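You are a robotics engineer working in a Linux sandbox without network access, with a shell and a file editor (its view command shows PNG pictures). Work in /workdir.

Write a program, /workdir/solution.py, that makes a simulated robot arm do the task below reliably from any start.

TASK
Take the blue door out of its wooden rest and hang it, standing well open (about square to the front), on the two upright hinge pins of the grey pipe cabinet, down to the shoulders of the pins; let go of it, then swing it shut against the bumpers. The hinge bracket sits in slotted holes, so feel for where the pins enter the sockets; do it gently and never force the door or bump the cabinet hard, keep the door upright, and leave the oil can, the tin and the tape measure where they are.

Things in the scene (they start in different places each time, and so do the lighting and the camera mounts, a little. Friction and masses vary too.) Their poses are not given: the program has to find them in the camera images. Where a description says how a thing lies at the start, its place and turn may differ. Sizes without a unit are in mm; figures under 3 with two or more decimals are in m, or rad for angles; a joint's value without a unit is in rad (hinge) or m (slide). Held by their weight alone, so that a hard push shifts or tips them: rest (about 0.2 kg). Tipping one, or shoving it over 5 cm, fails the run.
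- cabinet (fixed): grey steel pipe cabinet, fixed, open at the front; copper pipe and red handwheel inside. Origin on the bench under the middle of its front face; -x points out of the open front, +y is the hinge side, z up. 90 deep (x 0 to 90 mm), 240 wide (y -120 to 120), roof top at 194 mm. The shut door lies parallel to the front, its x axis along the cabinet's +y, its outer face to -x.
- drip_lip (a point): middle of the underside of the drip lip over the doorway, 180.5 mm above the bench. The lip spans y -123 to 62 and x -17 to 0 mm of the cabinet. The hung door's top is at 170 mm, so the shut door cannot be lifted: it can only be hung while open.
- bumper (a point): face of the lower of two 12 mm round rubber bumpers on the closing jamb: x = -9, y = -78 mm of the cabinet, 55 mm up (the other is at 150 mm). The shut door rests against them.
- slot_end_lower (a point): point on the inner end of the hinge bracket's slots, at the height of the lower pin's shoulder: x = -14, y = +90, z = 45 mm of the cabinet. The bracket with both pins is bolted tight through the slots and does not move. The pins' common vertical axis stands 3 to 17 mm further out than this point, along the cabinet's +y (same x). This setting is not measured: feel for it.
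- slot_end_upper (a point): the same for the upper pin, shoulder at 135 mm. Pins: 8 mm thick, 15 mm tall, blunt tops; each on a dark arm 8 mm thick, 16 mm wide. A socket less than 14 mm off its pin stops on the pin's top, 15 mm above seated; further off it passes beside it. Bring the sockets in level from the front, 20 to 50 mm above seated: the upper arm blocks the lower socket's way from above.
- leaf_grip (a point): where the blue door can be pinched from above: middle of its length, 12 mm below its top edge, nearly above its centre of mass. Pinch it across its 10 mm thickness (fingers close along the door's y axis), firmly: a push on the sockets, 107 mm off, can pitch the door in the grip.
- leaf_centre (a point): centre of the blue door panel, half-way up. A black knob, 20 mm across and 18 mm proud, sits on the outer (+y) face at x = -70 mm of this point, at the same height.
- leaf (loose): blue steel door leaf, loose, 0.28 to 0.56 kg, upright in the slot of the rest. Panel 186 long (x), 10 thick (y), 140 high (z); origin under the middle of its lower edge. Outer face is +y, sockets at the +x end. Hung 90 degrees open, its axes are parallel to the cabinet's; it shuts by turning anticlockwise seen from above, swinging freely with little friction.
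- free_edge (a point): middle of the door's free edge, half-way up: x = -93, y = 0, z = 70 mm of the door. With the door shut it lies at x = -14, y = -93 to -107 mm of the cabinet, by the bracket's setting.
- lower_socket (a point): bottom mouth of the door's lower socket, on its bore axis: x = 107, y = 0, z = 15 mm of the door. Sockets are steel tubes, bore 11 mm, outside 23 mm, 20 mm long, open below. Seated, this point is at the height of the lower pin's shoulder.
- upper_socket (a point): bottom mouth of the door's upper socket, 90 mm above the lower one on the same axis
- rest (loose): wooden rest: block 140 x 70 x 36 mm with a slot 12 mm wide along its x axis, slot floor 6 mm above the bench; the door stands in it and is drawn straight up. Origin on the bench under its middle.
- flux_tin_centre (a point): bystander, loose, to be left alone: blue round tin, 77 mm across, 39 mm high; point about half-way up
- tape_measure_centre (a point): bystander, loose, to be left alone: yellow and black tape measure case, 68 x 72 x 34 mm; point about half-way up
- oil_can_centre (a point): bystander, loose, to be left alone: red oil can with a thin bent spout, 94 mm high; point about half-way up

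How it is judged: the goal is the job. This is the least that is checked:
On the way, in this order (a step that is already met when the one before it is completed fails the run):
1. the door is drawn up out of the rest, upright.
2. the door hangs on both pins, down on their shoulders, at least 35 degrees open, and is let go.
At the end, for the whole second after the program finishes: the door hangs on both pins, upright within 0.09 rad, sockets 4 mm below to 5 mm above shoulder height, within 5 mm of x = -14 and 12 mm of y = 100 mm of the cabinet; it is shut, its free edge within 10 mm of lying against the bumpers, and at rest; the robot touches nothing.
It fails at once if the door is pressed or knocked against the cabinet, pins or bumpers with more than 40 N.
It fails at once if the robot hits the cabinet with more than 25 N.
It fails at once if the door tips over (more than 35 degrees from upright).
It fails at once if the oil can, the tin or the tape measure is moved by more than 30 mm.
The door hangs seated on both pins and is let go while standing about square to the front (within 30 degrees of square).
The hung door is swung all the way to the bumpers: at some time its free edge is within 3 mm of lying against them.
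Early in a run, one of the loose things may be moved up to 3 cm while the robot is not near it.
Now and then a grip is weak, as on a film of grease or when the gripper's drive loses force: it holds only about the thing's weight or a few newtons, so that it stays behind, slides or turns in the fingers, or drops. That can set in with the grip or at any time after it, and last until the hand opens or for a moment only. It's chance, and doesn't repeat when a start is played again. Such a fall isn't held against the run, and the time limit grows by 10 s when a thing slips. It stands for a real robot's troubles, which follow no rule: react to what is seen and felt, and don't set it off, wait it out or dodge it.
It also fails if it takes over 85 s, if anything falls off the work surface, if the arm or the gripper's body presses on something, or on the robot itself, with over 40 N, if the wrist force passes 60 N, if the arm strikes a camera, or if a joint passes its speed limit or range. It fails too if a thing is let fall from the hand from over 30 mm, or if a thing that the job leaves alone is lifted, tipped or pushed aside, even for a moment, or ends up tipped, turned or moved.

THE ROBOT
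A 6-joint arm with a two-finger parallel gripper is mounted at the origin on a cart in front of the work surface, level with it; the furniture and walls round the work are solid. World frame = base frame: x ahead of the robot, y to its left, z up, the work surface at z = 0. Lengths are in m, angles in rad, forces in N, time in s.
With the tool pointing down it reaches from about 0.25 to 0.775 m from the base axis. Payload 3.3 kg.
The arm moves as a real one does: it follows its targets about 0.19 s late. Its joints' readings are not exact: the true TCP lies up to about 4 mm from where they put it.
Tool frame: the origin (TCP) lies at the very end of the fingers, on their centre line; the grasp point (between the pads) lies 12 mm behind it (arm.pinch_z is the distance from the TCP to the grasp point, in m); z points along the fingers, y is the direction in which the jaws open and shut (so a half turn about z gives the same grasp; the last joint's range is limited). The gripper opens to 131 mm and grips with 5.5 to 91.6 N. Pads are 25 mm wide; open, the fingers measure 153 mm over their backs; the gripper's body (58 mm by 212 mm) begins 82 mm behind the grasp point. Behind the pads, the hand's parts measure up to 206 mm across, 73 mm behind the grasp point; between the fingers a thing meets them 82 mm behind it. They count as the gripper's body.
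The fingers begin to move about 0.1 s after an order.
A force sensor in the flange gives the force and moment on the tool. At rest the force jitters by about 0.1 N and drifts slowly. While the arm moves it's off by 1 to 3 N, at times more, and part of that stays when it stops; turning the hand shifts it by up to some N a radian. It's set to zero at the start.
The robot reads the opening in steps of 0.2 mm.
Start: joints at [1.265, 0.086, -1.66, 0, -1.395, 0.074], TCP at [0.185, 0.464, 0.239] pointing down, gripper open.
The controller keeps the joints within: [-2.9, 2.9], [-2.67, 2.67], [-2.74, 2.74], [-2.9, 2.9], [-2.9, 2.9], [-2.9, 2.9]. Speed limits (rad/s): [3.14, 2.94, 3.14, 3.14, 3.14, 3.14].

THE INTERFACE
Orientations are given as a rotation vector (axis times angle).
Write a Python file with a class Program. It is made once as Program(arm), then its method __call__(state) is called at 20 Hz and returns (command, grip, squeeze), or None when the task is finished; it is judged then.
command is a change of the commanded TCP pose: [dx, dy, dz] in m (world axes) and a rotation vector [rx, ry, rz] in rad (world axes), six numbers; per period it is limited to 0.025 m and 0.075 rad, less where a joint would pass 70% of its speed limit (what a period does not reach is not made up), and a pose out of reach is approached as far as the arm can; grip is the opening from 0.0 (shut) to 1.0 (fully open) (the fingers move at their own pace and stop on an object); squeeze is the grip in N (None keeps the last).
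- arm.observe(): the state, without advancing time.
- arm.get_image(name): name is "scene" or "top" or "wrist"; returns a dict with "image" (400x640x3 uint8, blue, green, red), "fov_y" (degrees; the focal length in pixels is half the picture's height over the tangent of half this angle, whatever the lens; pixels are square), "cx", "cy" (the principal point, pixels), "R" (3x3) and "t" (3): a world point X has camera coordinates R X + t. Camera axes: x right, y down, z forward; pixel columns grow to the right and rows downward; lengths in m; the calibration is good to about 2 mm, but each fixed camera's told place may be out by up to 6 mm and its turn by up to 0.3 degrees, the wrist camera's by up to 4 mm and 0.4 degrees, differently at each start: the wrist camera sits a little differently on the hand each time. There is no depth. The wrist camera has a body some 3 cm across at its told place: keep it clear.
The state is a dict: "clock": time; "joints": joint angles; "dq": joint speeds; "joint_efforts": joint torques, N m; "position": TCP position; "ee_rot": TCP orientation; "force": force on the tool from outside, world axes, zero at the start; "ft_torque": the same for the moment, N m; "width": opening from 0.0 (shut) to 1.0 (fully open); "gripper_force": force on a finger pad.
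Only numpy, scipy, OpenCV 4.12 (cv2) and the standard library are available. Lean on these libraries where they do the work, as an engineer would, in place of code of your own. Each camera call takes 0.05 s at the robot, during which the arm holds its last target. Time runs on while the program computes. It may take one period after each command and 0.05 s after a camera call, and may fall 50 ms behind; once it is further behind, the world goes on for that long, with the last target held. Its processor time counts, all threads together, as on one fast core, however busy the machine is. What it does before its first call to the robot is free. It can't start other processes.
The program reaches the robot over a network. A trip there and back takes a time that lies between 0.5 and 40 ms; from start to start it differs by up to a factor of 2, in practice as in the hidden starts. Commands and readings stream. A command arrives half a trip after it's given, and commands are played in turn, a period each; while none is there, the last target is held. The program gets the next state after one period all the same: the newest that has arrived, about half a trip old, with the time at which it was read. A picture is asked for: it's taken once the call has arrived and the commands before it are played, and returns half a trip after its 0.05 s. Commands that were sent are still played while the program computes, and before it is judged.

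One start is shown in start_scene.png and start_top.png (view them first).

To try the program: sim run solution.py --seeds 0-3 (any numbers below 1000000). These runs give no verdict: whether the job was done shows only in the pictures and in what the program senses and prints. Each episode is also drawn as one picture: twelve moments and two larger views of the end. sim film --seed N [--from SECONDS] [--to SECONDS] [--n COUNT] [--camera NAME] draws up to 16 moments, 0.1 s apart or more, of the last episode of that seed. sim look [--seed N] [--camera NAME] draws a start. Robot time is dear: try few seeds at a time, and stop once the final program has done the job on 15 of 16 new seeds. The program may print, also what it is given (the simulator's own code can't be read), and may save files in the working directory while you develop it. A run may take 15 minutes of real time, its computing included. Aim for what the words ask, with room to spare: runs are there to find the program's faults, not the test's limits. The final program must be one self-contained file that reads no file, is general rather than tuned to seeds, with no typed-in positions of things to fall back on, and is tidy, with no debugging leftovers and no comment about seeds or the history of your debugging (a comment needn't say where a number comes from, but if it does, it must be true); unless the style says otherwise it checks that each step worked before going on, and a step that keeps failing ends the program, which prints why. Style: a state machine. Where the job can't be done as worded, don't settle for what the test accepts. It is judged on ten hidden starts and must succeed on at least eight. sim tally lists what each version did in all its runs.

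```bash
cd /workdir; ls -la; sim --help; nproc
```

View /workdir/start_scene.png

View /workdir/start_top.png

```text
total 720
drwxr-xr-x  3 agent agent   4096 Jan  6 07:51 .
drwxr-xr-x 23 root  root    4096 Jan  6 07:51 ..
drwxr-xr-x  2 agent agent   4096 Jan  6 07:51 pics
-rw-r--r--  1 agent agent 335944 Jan  1  1970 start_scene.png
-rw-r--r--  1 agent agent 383795 Jan  1  1970 start_top.png
usage: sim [-h] {run,look,film,tally} ...

positional arguments:
  {run,look,film,tally}

options:
  -h, --help            show this help message and exit
4
```

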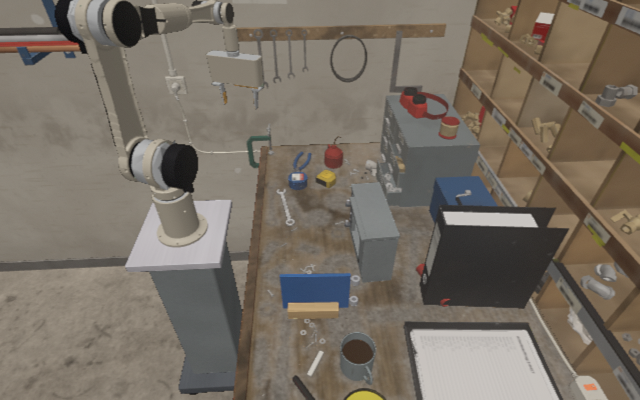

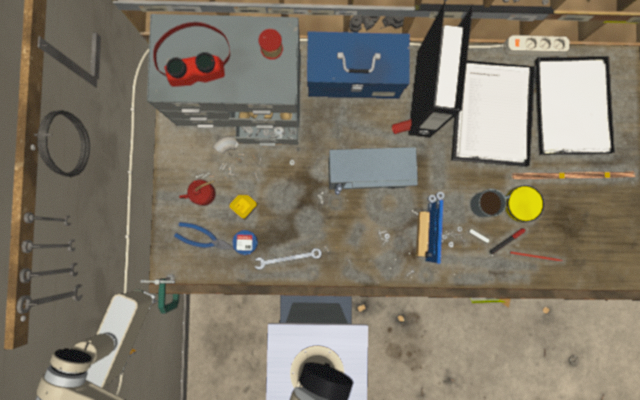

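```bash
cd /workdir; sim run -h; sim look -h; sim film -h; sim tally; ls pics; for s in 1 2 3 4 5 6; do sim look --seed $s; done; python3 -c "import cv2,scipy,numpy,sys;print(cv2.__version__,scipy.__version__,numpy.__version__,sys.version)"; pip list 2>/dev/null
```

```text
usage: sim run [-h] [--seeds SEEDS] [--film] program

positional arguments:
  program

options:
  -h, --help     show this help message and exit
  --seeds SEEDS
  --film
usage: sim look [-h] [--seed SEED] [--camera CAMERA]

options:
  -h, --help       show this help message and exit
  --seed SEED
  --camera CAMERA
usage: sim film [-h] [--seed SEED] [--from START] [--to STOP] [--n N]
                [--camera CAMERA]

options:
  -h, --help       show this help message and exit
  --seed SEED
  --from START
  --to STOP
  --n N
  --camera CAMERA
no runs yet
picture: /workdir/pics/look_1.png
picture: /workdir/pics/look_2.png
picture: /workdir/pics/look_3.png
picture: /workdir/pics/look_4.png
picture: /workdir/pics/look_5.png
picture: /workdir/pics/look_6.png
4.12.0 1.16.1 2.3.5 3.13.15 (main, Aug  5 2026, 12:25:43) [GCC 15.3.0]
```

```bash
cd /workdir; python3 -c "
import cv2,numpy as np
im=[cv2.imread(f'pics/look_{i}.png') for i in range(1,7)]
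print(im[0].shape)
"; sim look --seed 1 --camera top; sim look --seed 1 --camera wrist; ls pics
```

View /workdir/pics/look_2.png

```text
(400, 640, 3)
picture: /workdir/pics/look_7.png
picture: /workdir/pics/look_8.png
look_1.png
look_2.png
look_3.png
look_4.png
look_5.png
look_6.png
look_7.png
look_8.png
```

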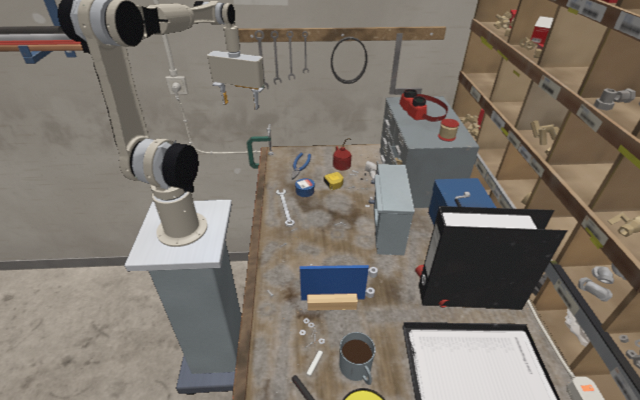

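```bash
cd /workdir; mkdir -p data; cat > probe.py <<'E'
import numpy as np, pickle, time, os
class Program:
    def __init__(s, arm): s.arm=arm
    def __call__(s, st):
        d={n:s.arm.get_image(n) for n in ("scene","top","wrist")}
        d['st']=st
        k=len(os.listdir('/workdir/data'))
        pickle.dump(d,open(f'/workdir/data/p_{time.time():.3f}_{os.getpid()}.pkl','wb'))
        np.set_printoptions(precision=4,suppress=True)
        print(st, s.arm.pinch_z, [a for a in dir(s.arm) if a[0]!='_'])
        for n in ("scene","top","wrist"):
            c=d[n]; print(n,c['fov_y'],c['cx'],c['cy'],-np.array(c['R']).T@c['t'],c['R'], list(c))
        return None
E
time sim run probe.py --seeds 0-7; ls data pics
```

View /workdir/pics/look_8.png

```text
seed 0: ran (1.46 s)
  peaks (forces smoothed over 0.04 s; joint_speed as a share of its limit): {'wrist_N': 0.02, 'joint_speed': 0.0}
  printed:
    {'clock': 0.0, 'joints': array([ 1.265 ,  0.0865, -1.6608,  0.0001, -1.3952,  0.074 ]), 'dq': array([ 0.0003, -0.0001, -0.0006, -0.0004, -0.0004, -0.0002]), 'joint_efforts': array([  0.0273, -28.5247,  23.0548,  -0.9975,   0.0037,   0.0133]), 'position': array([0.1853, 0.4642, 0.2381]), 'ee_rot': array([ 2.6005,  1.7619, -0.0012]), 'force': array([0., 0., 0.]), 'ft_torque': array([-0.0001, -0.001 ,  0.0006]), 'gripper_force': 0.0, 'width': 0.9998856533008081} 0.0115 ['PlanningError', 'get_image', 'observe', 'pinch_z']
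    scene 54.888907630587404 318.9186925870485 199.44463221157437 [ 0.4208 -1.0027  0.9271] [[ 0.9974 -0.0672 -0.0245]
     [-0.061  -0.6205 -0.7818]
     [ 0.0374  0.7813 -0.623 ]] ['image', 'fov_y', 'cx', 'cy', 'R', 't']
    top 48.218446237431685 319.5009848678384 212.48629720430895 [0.418  0.0267 1.4393] [[ 0.0027 -1.      0.0015]
     [-0.9982 -0.0028 -0.0592]
     [ 0.0592 -0.0013 -0.9982]] ['image', 'fov_y', 'cx', 'cy', 'R', 't']
    wrist 68.94388359750464 321.7188877310218 197.86259437755933 [0.2282 0.5287 0.4213] [[ 0.9285 -0.3713  0.0007]
     [-0.3595 -0.8987  0.2513]
     [-0.0927 -0.2336 -0.9679]] ['image', 'fov_y', 'cx', 'cy', 'R', 't']
seed 1: ran (1.46 s)
  peaks (forces smoothed over 0.04 s; joint_speed as a share of its limit): {'wrist_N': 0.02, 'joint_speed': 0.0}
  printed:
    {'clock': 0.0, 'joints': array([ 1.265 ,  0.0865, -1.6608,  0.0001, -1.3952,  0.074 ]), 'dq': array([-0.0001,  0.0001, -0.0005, -0.0001,  0.0007,  0.0003]), 'joint_efforts': array([  0.0345, -28.5685,  23.0714,  -0.9925,   0.0406,   0.0311]), 'position': array([0.1853, 0.4642, 0.2381]), 'ee_rot': array([ 2.6005,  1.7619, -0.0012]), 'force': array([0., 0., 0.]), 'ft_torque': array([0.0113, 0.0075, 0.0043]), 'gripper_force': 0.0, 'width': 0.9998856533008081} 0.0115 ['PlanningError', 'get_image', 'observe', 'pinch_z']
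    scene 54.888907630587404 318.9186925870485 199.44463221157437 [ 0.437  -0.9843  0.9298] [[ 0.9975 -0.0707 -0.0005]
     [-0.0447 -0.6242 -0.78  ]
     [ 0.0548  0.7781 -0.6258]] ['image', 'fov_y', 'cx', 'cy', 'R', 't']
    top 48.218446237431685 319.5009848678384 212.48629720430895 [0.4178 0.016  1.4348] [[-0.0193 -0.9998  0.0059]
     [-0.9992  0.0191 -0.0348]
     [ 0.0346 -0.0065 -0.9994]] ['image', 'fov_y', 'cx', 'cy', 'R', 't']
    wrist 68.94388359750464 321.7188877310218 197.86259437755933 [0.2282 0.5287 0.4213] [[ 0.9285 -0.3713  0.0007]
     [-0.3595 -0.8987  0.2513]
     [-0.0927 -0.2336 -0.9679]] ['image', 'fov_y', 'cx', 'cy', 'R', 't']
seed 2: ran (1.46 s)
  peaks (forces smoothed over 0.04 s; joint_speed as a share of its limit): {'wrist_N': 0.02, 'joint_speed': 0.0}
  printed:
    {'clock': 0.0, 'joints': array([ 1.265 ,  0.0865, -1.6608,  0.0001, -1.3952,  0.074 ]), 'dq': array([-0.0002, -0.0002,  0.0004,  0.0001,  0.0004, -0.0006]), 'joint_efforts': array([  0.0274, -28.5979,  23.0535,  -0.9981,   0.0067,  -0.0241]), 'position': array([0.1852, 0.4642, 0.2381]), 'ee_rot': array([ 2.6005,  1.7619, -0.0012]), 'force': array([0., 0., 0.]), 'ft_torque': array([-0.0002,  0.0016,  0.0012]), 'gripper_force': 0.0, 'width': 0.9998856533008081} 0.0115 ['PlanningError', 'get_image', 'observe', 'pinch_z']
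    scene 54.888907630587404 318.9186925870485 199.44463221157437 [ 0.4162 -1.003   0.9357] [[ 0.9984 -0.0557  0.006 ]
     [-0.0305 -0.6299 -0.7761]
     [ 0.0471  0.7747 -0.6306]] ['image', 'fov_y', 'cx', 'cy', 'R', 't']
    top 48.218446237431685 319.5009848678384 212.48629720430895 [0.4041 0.0085 1.4637] [[-0.0294 -0.9996 -0.0046]
     [-0.998   0.0296 -0.0567]
     [ 0.0568  0.0029 -0.9984]] ['image', 'fov_y', 'cx', 'cy', 'R', 't']
    wrist 68.94388359750464 321.7188877310218 197.86259437755933 [0.2282 0.5287 0.4213] [[ 0.9285 -0.3713  0.0007]
     [-0.3595 -0.8987  0.2513]
     [-0.0927 -0.2336 -0.9679]] ['image', 'fov_y', 'cx', 'cy', 'R', 't']
seed 3: ran (1.46 s)
  peaks (forces smoothed over 0.04 s; joint_speed as a share of its limit): {'wrist_N': 0.02, 'joint_speed': 0.0}
  printed:
    {'clock': 0.0, 'joints': array([ 1.265 ,  0.0865, -1.6608,  0.0001, -1.3952,  0.074 ]), 'dq': array([-0.0003,  0.0003,  0.0001,  0.0002, -0.    , -0.0005]), 'joint_efforts': array([ -0.0006, -28.6474,  23.046 ,  -0.9606,   0.0225,  -0.0048]), 'position': array([0.1853, 0.4642, 0.2381]), 'ee_rot': array([ 2.6005,  1.7619, -0.0012]), 'force': array([0., 0., 0.]), 'ft_torque': array([-0.0089,  0.0014,  0.0068]), 'gripper_force': 0.0, 'width': 0.9998856533008081} 0.0115 ['PlanningError', 'get_image', 'observe', 'pinch_z']
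    scene 54.888907630587404 318.9186925870485 199.44463221157437 [ 0.4257 -0.9913  0.94  ] [[ 0.9992 -0.0355  0.0206]
     [-0.0061 -0.6244 -0.7811]
     [ 0.0406  0.7803 -0.6241]] ['image', 'fov_y', 'cx', 'cy', 'R', 't']
    top 48.218446237431685 319.5009848678384 212.48629720430895 [0.4193 0.0081 1.4586] [[-0.0125 -0.9999 -0.003 ]
     [-0.999   0.0126 -0.0425]
     [ 0.0425  0.0025 -0.9991]] ['image', 'fov_y', 'cx', 'cy', 'R', 't']
    wrist 68.94388359750464 321.7188877310218 197.86259437755933 [0.2282 0.5287 0.4213] [[ 0.9285 -0.3713  0.0007]
     [-0.3595 -0.8987  0.2513]
     [-0.0927 -0.2336 -0.9679]] ['image', 'fov_y', 'cx', 'cy', 'R', 't']
seed 4: ran (1.47 s)
  peaks (forces smoothed over 0.04 s; joint_speed as a share of its limit): {'wrist_N': 0.02, 'joint_speed': 0.0}
  printed:
    {'clock': 0.0, 'joints': array([ 1.265 ,  0.0865, -1.6608,  0.0001, -1.3952,  0.074 ]), 'dq': array([-0.0001,  0.0002, -0.0002, -0.0004, -0.0002, -0.0001]), 'joint_efforts': array([  0.0216, -28.6239,  23.0459,  -0.9849,  -0.0232,  -0.0183]), 'position': array([0.1852, 0.4642, 0.2381]), 'ee_rot': array([ 2.6005,  1.7619, -0.0012]), 'force': array([0., 0., 0.]), 'ft_torque': array([ 0.0016, -0.003 ,  0.0138]), 'gripper_force': 0.0, 'width': 0.9998856533008081} 0.0115 ['PlanningError', 'get_image', 'observe', 'pinch_z']
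    scene 54.888907630587404 318.9186925870485 199.44463221157437 [ 0.4317 -0.9799  0.9512] [[ 0.9983 -0.0578  0.002 ]
     [-0.0359 -0.6459 -0.7626]
     [ 0.0454  0.7612 -0.6469]] ['image', 'fov_y', 'cx', 'cy', 'R', 't']
    top 48.218446237431685 319.5009848678384 212.48629720430895 [0.4197 0.0152 1.4314] [[-0.0324 -0.9995  0.0054]
     [-0.9975  0.032  -0.0628]
     [ 0.0625 -0.0074 -0.998 ]] ['image', 'fov_y', 'cx', 'cy', 'R', 't']
    wrist 68.94388359750464 321.7188877310218 197.86259437755933 [0.2282 0.5287 0.4213] [[ 0.9285 -0.3713  0.0007]
     [-0.3595 -0.8987  0.2513]
     [-0.0927 -0.2336 -0.9679]] ['image', 'fov_y', 'cx', 'cy', 'R', 't']
seed 5: ran (1.46 s)
  peaks (forces smoothed over 0.04 s; joint_speed as a share of its limit): {'wrist_N': 0.02, 'joint_speed': 0.0}
  printed:
    {'clock': 0.0, 'joints': array([ 1.265 ,  0.0865, -1.6608,  0.0001, -1.3952,  0.074 ]), 'dq': array([ 0.0002,  0.0007, -0.0003, -0.0006,  0.0003, -0.0002]), 'joint_efforts': array([  0.0249, -28.6851,  23.0124,  -0.9695,  -0.0322,   0.0155]), 'position': array([0.1853, 0.4642, 0.2381]), 'ee_rot': array([ 2.6004,  1.7619, -0.0012]), 'force': array([0., 0., 0.]), 'ft_torque': array([-0.0133, -0.0047, -0.0011]), 'gripper_force': 0.0, 'width': 0.9998856533008081} 0.0115 ['PlanningError', 'get_image', 'observe', 'pinch_z']
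    scene 54.888907630587404 318.9186925870485 199.44463221157437 [ 0.4258 -0.9747  0.9296] [[ 0.9962 -0.0856 -0.0128]
     [-0.063  -0.6159 -0.7853]
     [ 0.0594  0.7832 -0.6189]] ['image', 'fov_y', 'cx', 'cy', 'R', 't']
    top 48.218446237431685 319.5009848678384 212.48629720430895 [0.3931 0.0148 1.4628] [[-0.0203 -0.9998  0.0025]
     [-0.9974  0.0201 -0.0691]
     [ 0.069  -0.0039 -0.9976]] ['image', 'fov_y', 'cx', 'cy', 'R', 't']
    wrist 68.94388359750464 321.7188877310218 197.86259437755933 [0.2282 0.5287 0.4213] [[ 0.9285 -0.3713  0.0007]
     [-0.3595 -0.8987  0.2513]
     [-0.0927 -0.2336 -0.9679]] ['image', 'fov_y', 'cx', 'cy', 'R', 't']
seed 6: ran (1.46 s)
  peaks (forces smoothed over 0.04 s; joint_speed as a share of its limit): {'wrist_N': 0.02, 'joint_speed': 0.0}
  printed:
    {'clock': 0.0, 'joints': array([ 1.265 ,  0.0865, -1.6608,  0.0001, -1.3952,  0.074 ]), 'dq': array([-0.0003,  0.0006,  0.    , -0.0004, -0.0001, -0.    ]), 'joint_efforts': array([  0.0112, -28.6274,  23.0513,  -0.9536,   0.0387,   0.0149]), 'position': array([0.1853, 0.4642, 0.2381]), 'ee_rot': array([ 2.6005,  1.7619, -0.0012]), 'force': array([0., 0., 0.]), 'ft_torque': array([ 0.0016, -0.0089,  0.0061]), 'gripper_force': 0.0, 'width': 0.9998856533008081} 0.0115 ['PlanningError', 'get_image', 'observe', 'pinch_z']
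    scene 54.888907630587404 318.9186925870485 199.44463221157437 [ 0.4384 -0.9742  0.9532] [[ 0.9976 -0.0671 -0.0139]
     [-0.0532 -0.6299 -0.7749]
     [ 0.0432  0.7738 -0.632 ]] ['image', 'fov_y', 'cx', 'cy', 'R', 't']
    top 48.218446237431685 319.5009848678384 212.48629720430895 [ 0.401  -0.0031  1.46  ] [[ 0.0248 -0.9997 -0.0031]
     [-0.9982 -0.0246 -0.0544]
     [ 0.0544  0.0045 -0.9985]] ['image', 'fov_y', 'cx', 'cy', 'R', 't']
    wrist 68.94388359750464 321.7188877310218 197.86259437755933 [0.2282 0.5287 0.4213] [[ 0.9285 -0.3713  0.0007]
     [-0.3595 -0.8987  0.2513]
     [-0.0927 -0.2336 -0.9679]] ['image', 'fov_y', 'cx', 'cy', 'R', 't']
seed 7: ran (1.46 s)
  peaks (forces smoothed over 0.04 s; joint_speed as a share of its limit): {'wrist_N': 0.02, 'joint_speed': 0.0}
  printed:
    {'clock': 0.0, 'joints': array([ 1.265 ,  0.0865, -1.6608,  0.0001, -1.3952,  0.074 ]), 'dq': array([-0.0002,  0.0001,  0.    , -0.0001,  0.0006, -0.0005]), 'joint_efforts': array([  0.0207, -28.5897,  23.0242,  -0.9217,  -0.0189,  -0.0465]), 'position': array([0.1853, 0.4642, 0.2381]), 'ee_rot': array([ 2.6004,  1.7619, -0.0012]), 'force': array([0., 0., 0.]), 'ft_torque': array([ 0.0105, -0.0037, -0.0097]), 'gripper_force': 0.0, 'width': 0.9998856533008081} 0.0115 ['PlanningError', 'get_image', 'observe', 'pinch_z']
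    scene 54.888907630587404 318.9186925870485 199.44463221157437 [ 0.4076 -0.9961  0.9254] [[ 0.9951 -0.0977 -0.0119]
     [-0.0695 -0.6119 -0.7879]
     [ 0.0697  0.7849 -0.6157]] ['image', 'fov_y', 'cx', 'cy', 'R', 't']
    top 48.218446237431685 319.5009848678384 212.48629720430895 [0.4185 0.0263 1.4304] [[-0.0146 -0.9995  0.0287]
     [-0.9991  0.0135 -0.0396]
     [ 0.0391 -0.0292 -0.9988]] ['image', 'fov_y', 'cx', 'cy', 'R', 't']
    wrist 68.94388359750464 321.7188877310218 197.86259437755933 [0.2282 0.5287 0.4213] [[ 0.9285 -0.3713  0.0007]
     [-0.3595 -0.8987  0.2513]
     [-0.0927 -0.2336 -0.9679]] ['image', 'fov_y', 'cx', 'cy', 'R', 't']
8 run
data:
p_1799222029.419_989.pkl
p_1799222029.459_984.pkl
p_1799222029.793_985.pkl
p_1799222032.056_983.pkl
p_1799222033.628_1019.pkl
p_1799222034.676_1022.pkl
p_1799222034.752_1016.pkl
p_1799222037.502_1040.pkl

pics:
look_1.png
look_2.png
look_3.png
look_4.png
look_5.png
look_6.png
look_7.png
look_8.png

real	0m12.477s
user	0m0.037s
sys	0m0.004s
```

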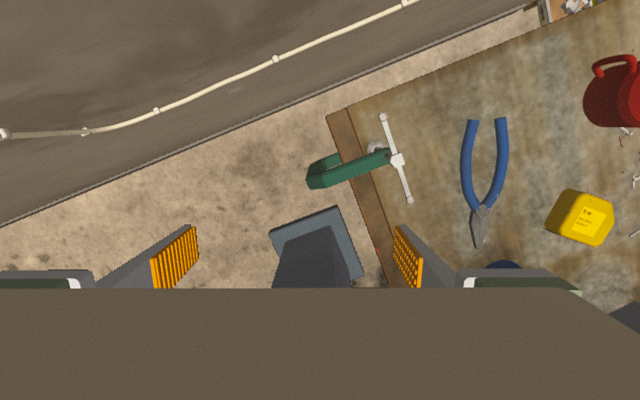

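```bash
cd /workdir; cat > v1.py <<'E'
import cv2,numpy as np,pickle,glob
fs=sorted(glob.glob('data/p_*'))
D=[pickle.load(open(f,'rb')) for f in fs]
t=[cv2.resize(d['top']['image'][110:300,270:500],None,fx=2,fy=2,interpolation=cv2.INTER_CUBIC) for d in D]
cv2.imwrite('pics/a.png',np.vstack([np.hstack(t[:4]),np.hstack(t[4:])]))
t=[cv2.resize(d['scene']['image'][140:350,240:450],None,fx=2.2,fy=2.2,interpolation=cv2.INTER_CUBIC) for d in D]
cv2.imwrite('pics/b.png',np.vstack([np.hstack(t[:4]),np.hstack(t[4:])]))
from scipy.spatial.transform import Rotation as Ro
d=D[0];Rt=Ro.from_rotvec(d['st']['ee_rot']).as_matrix();c=d['wrist']
print(Rt); print(Rt.T@(-c['R'].T@c['t']-d['st']['position']), Rt.T@c['R'].T)
E
python3 v1.py
```

View /workdir/pics/a.png

View /workdir/pics/b.png

```text
[[ 3.70744154e-01  9.28734964e-01 -3.72375385e-04]
 [ 9.28734612e-01 -3.70744338e-01 -8.09658101e-04]
 [-8.90013853e-04 -4.56619017e-05 -9.99999603e-01]]
[ 0.075703    0.01596723 -0.18326273] [[-5.75565410e-04 -9.68134396e-01 -2.50430549e-01]
 [ 9.99999583e-01 -7.34657488e-04  5.41794975e-04]
 [-7.08511029e-04 -2.50430133e-01  9.68134416e-01]]
```

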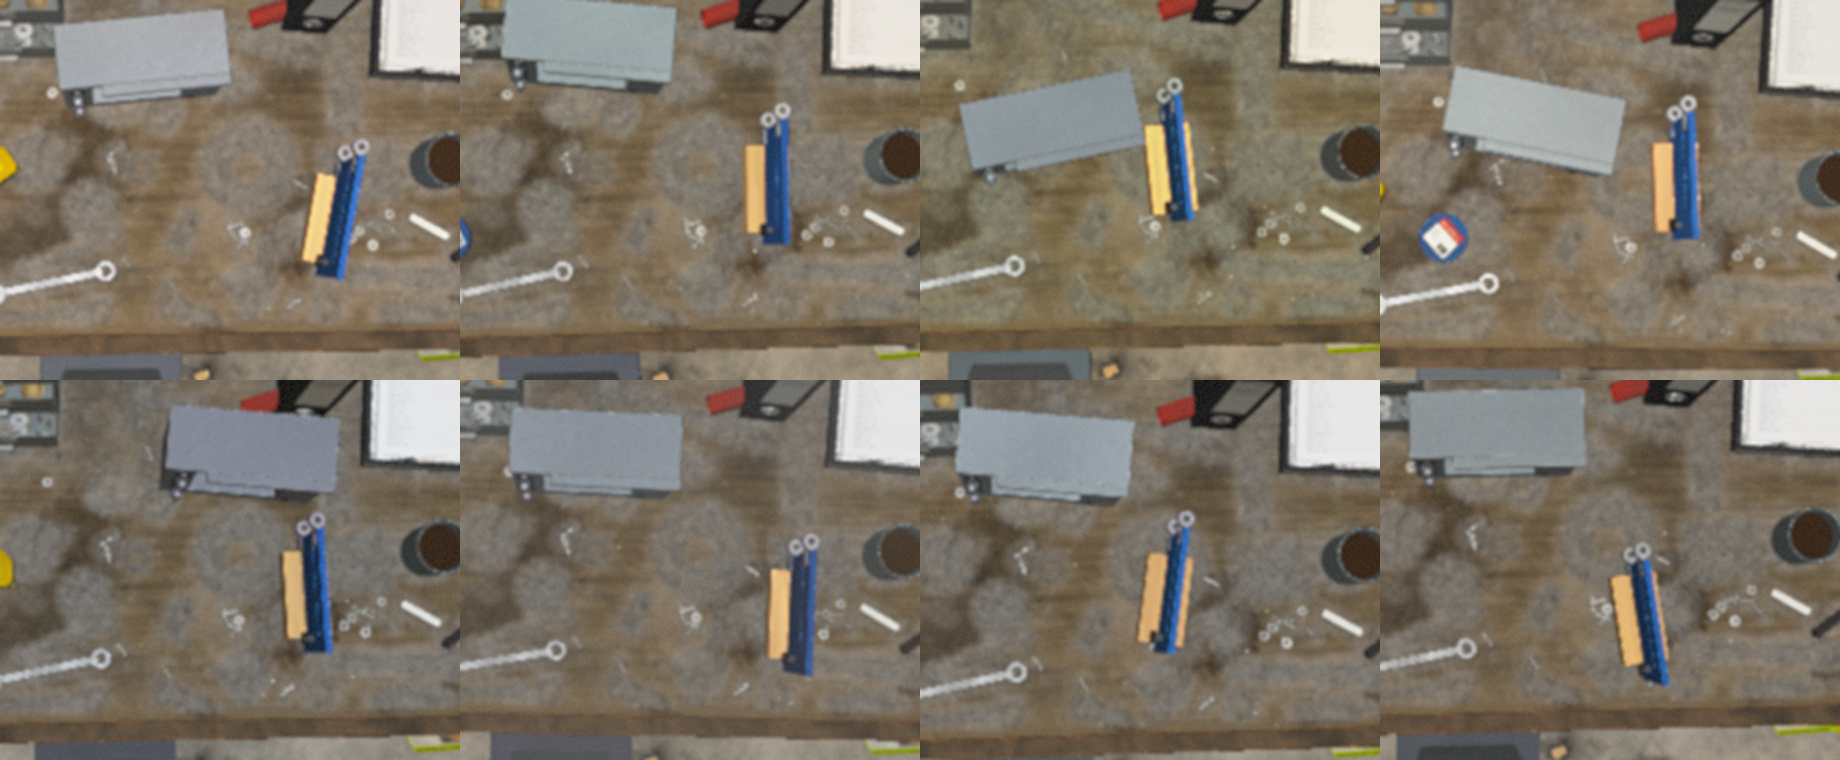

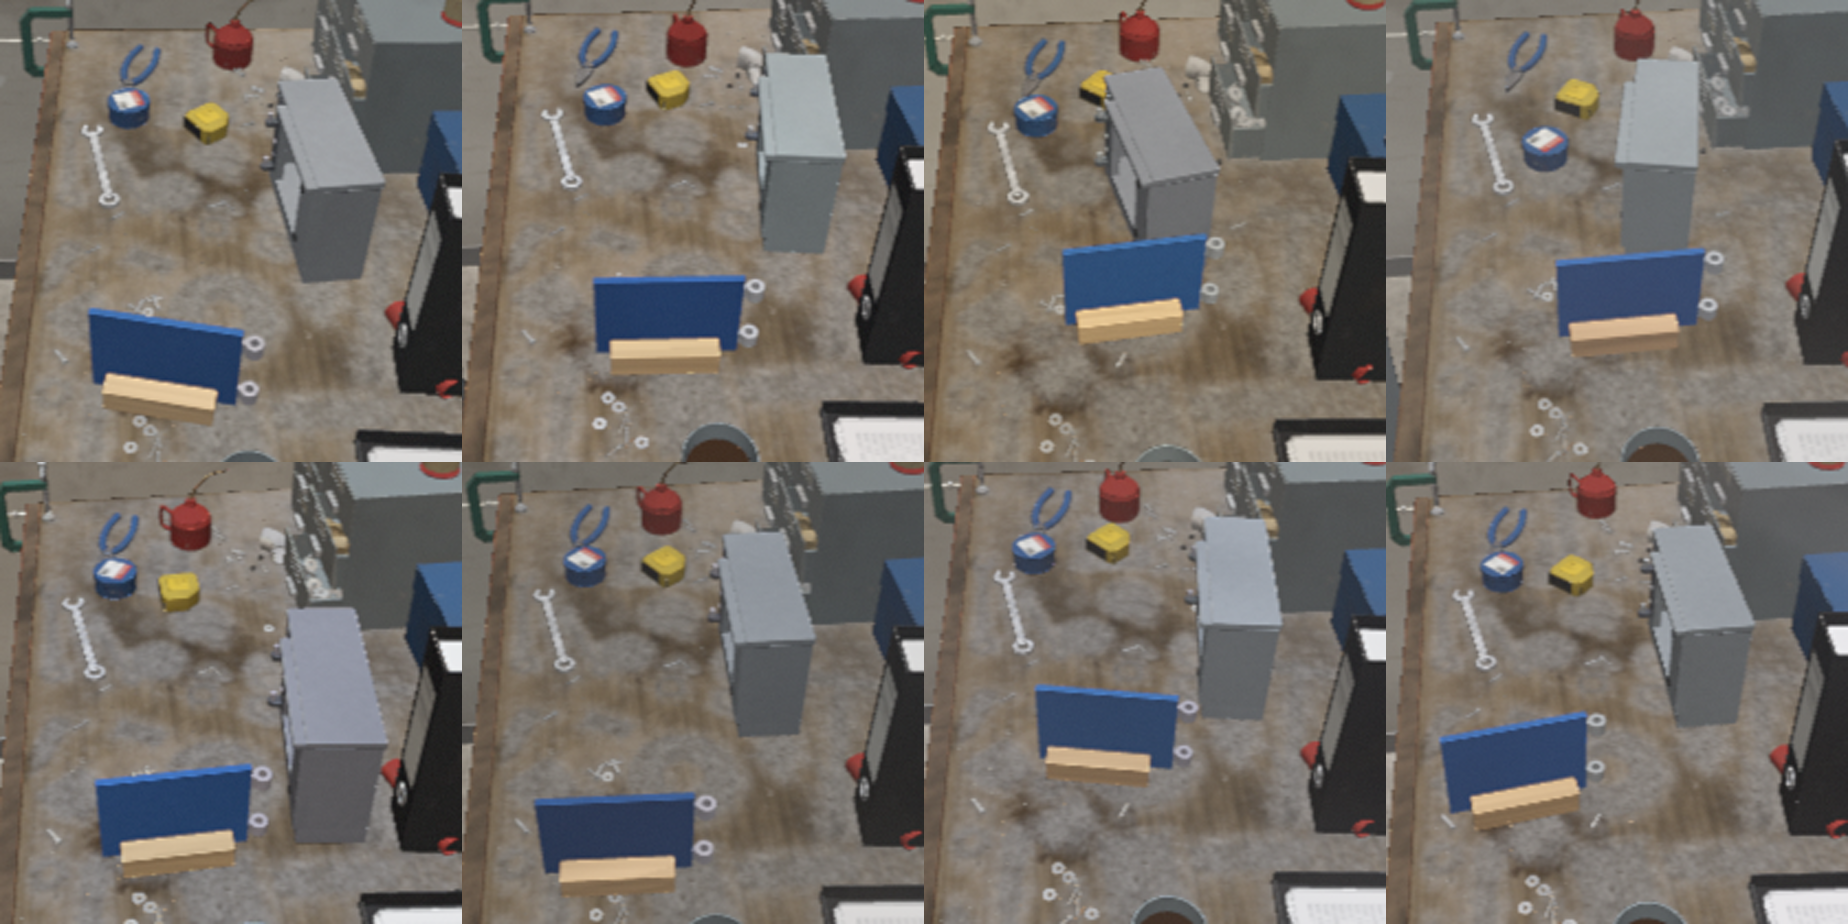

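```bash
cd /workdir; sed -i '/print/d;/for n in ("scene","top","wrist"):$/d' probe.py; sim run probe.py --seeds 8-23 | tail -2; cat > v2.py <<'E'
import cv2,numpy as np,pickle,glob
fs=sorted(glob.glob('data/p_*'))
D=[pickle.load(open(f,'rb')) for f in fs]
def proj(c,X):
    f=200/np.tan(np.radians(c['fov_y'])/2); P=X@c['R'].T+c['t']
    return P[...,:2]/P[...,2:]*f+[c['cx'],c['cy']]
def rect(c,z,r=.002):
    xs=np.arange(.85,.2,-r);ys=np.arange(.35,-.45,-r)
    X=np.stack([*np.meshgrid(xs,ys,indexing='ij'),np.full((len(xs),len(ys)),z)],-1)
    uv=proj(c,X).astype('f4')
    return cv2.remap(c['image'],uv,None,cv2.INTER_CUBIC)
t=[rect(d['top'],.194) for d in D]
cv2.imwrite('pics/a.png',np.vstack([np.hstack(t[i:i+4]) for i in range(8,24,4)]))
E
python3 v2.py
```

View /workdir/pics/a.png

```text
  peaks (forces smoothed over 0.04 s; joint_speed as a share of its limit): {'wrist_N': 0.02, 'joint_speed': 0.0}
16 run
```

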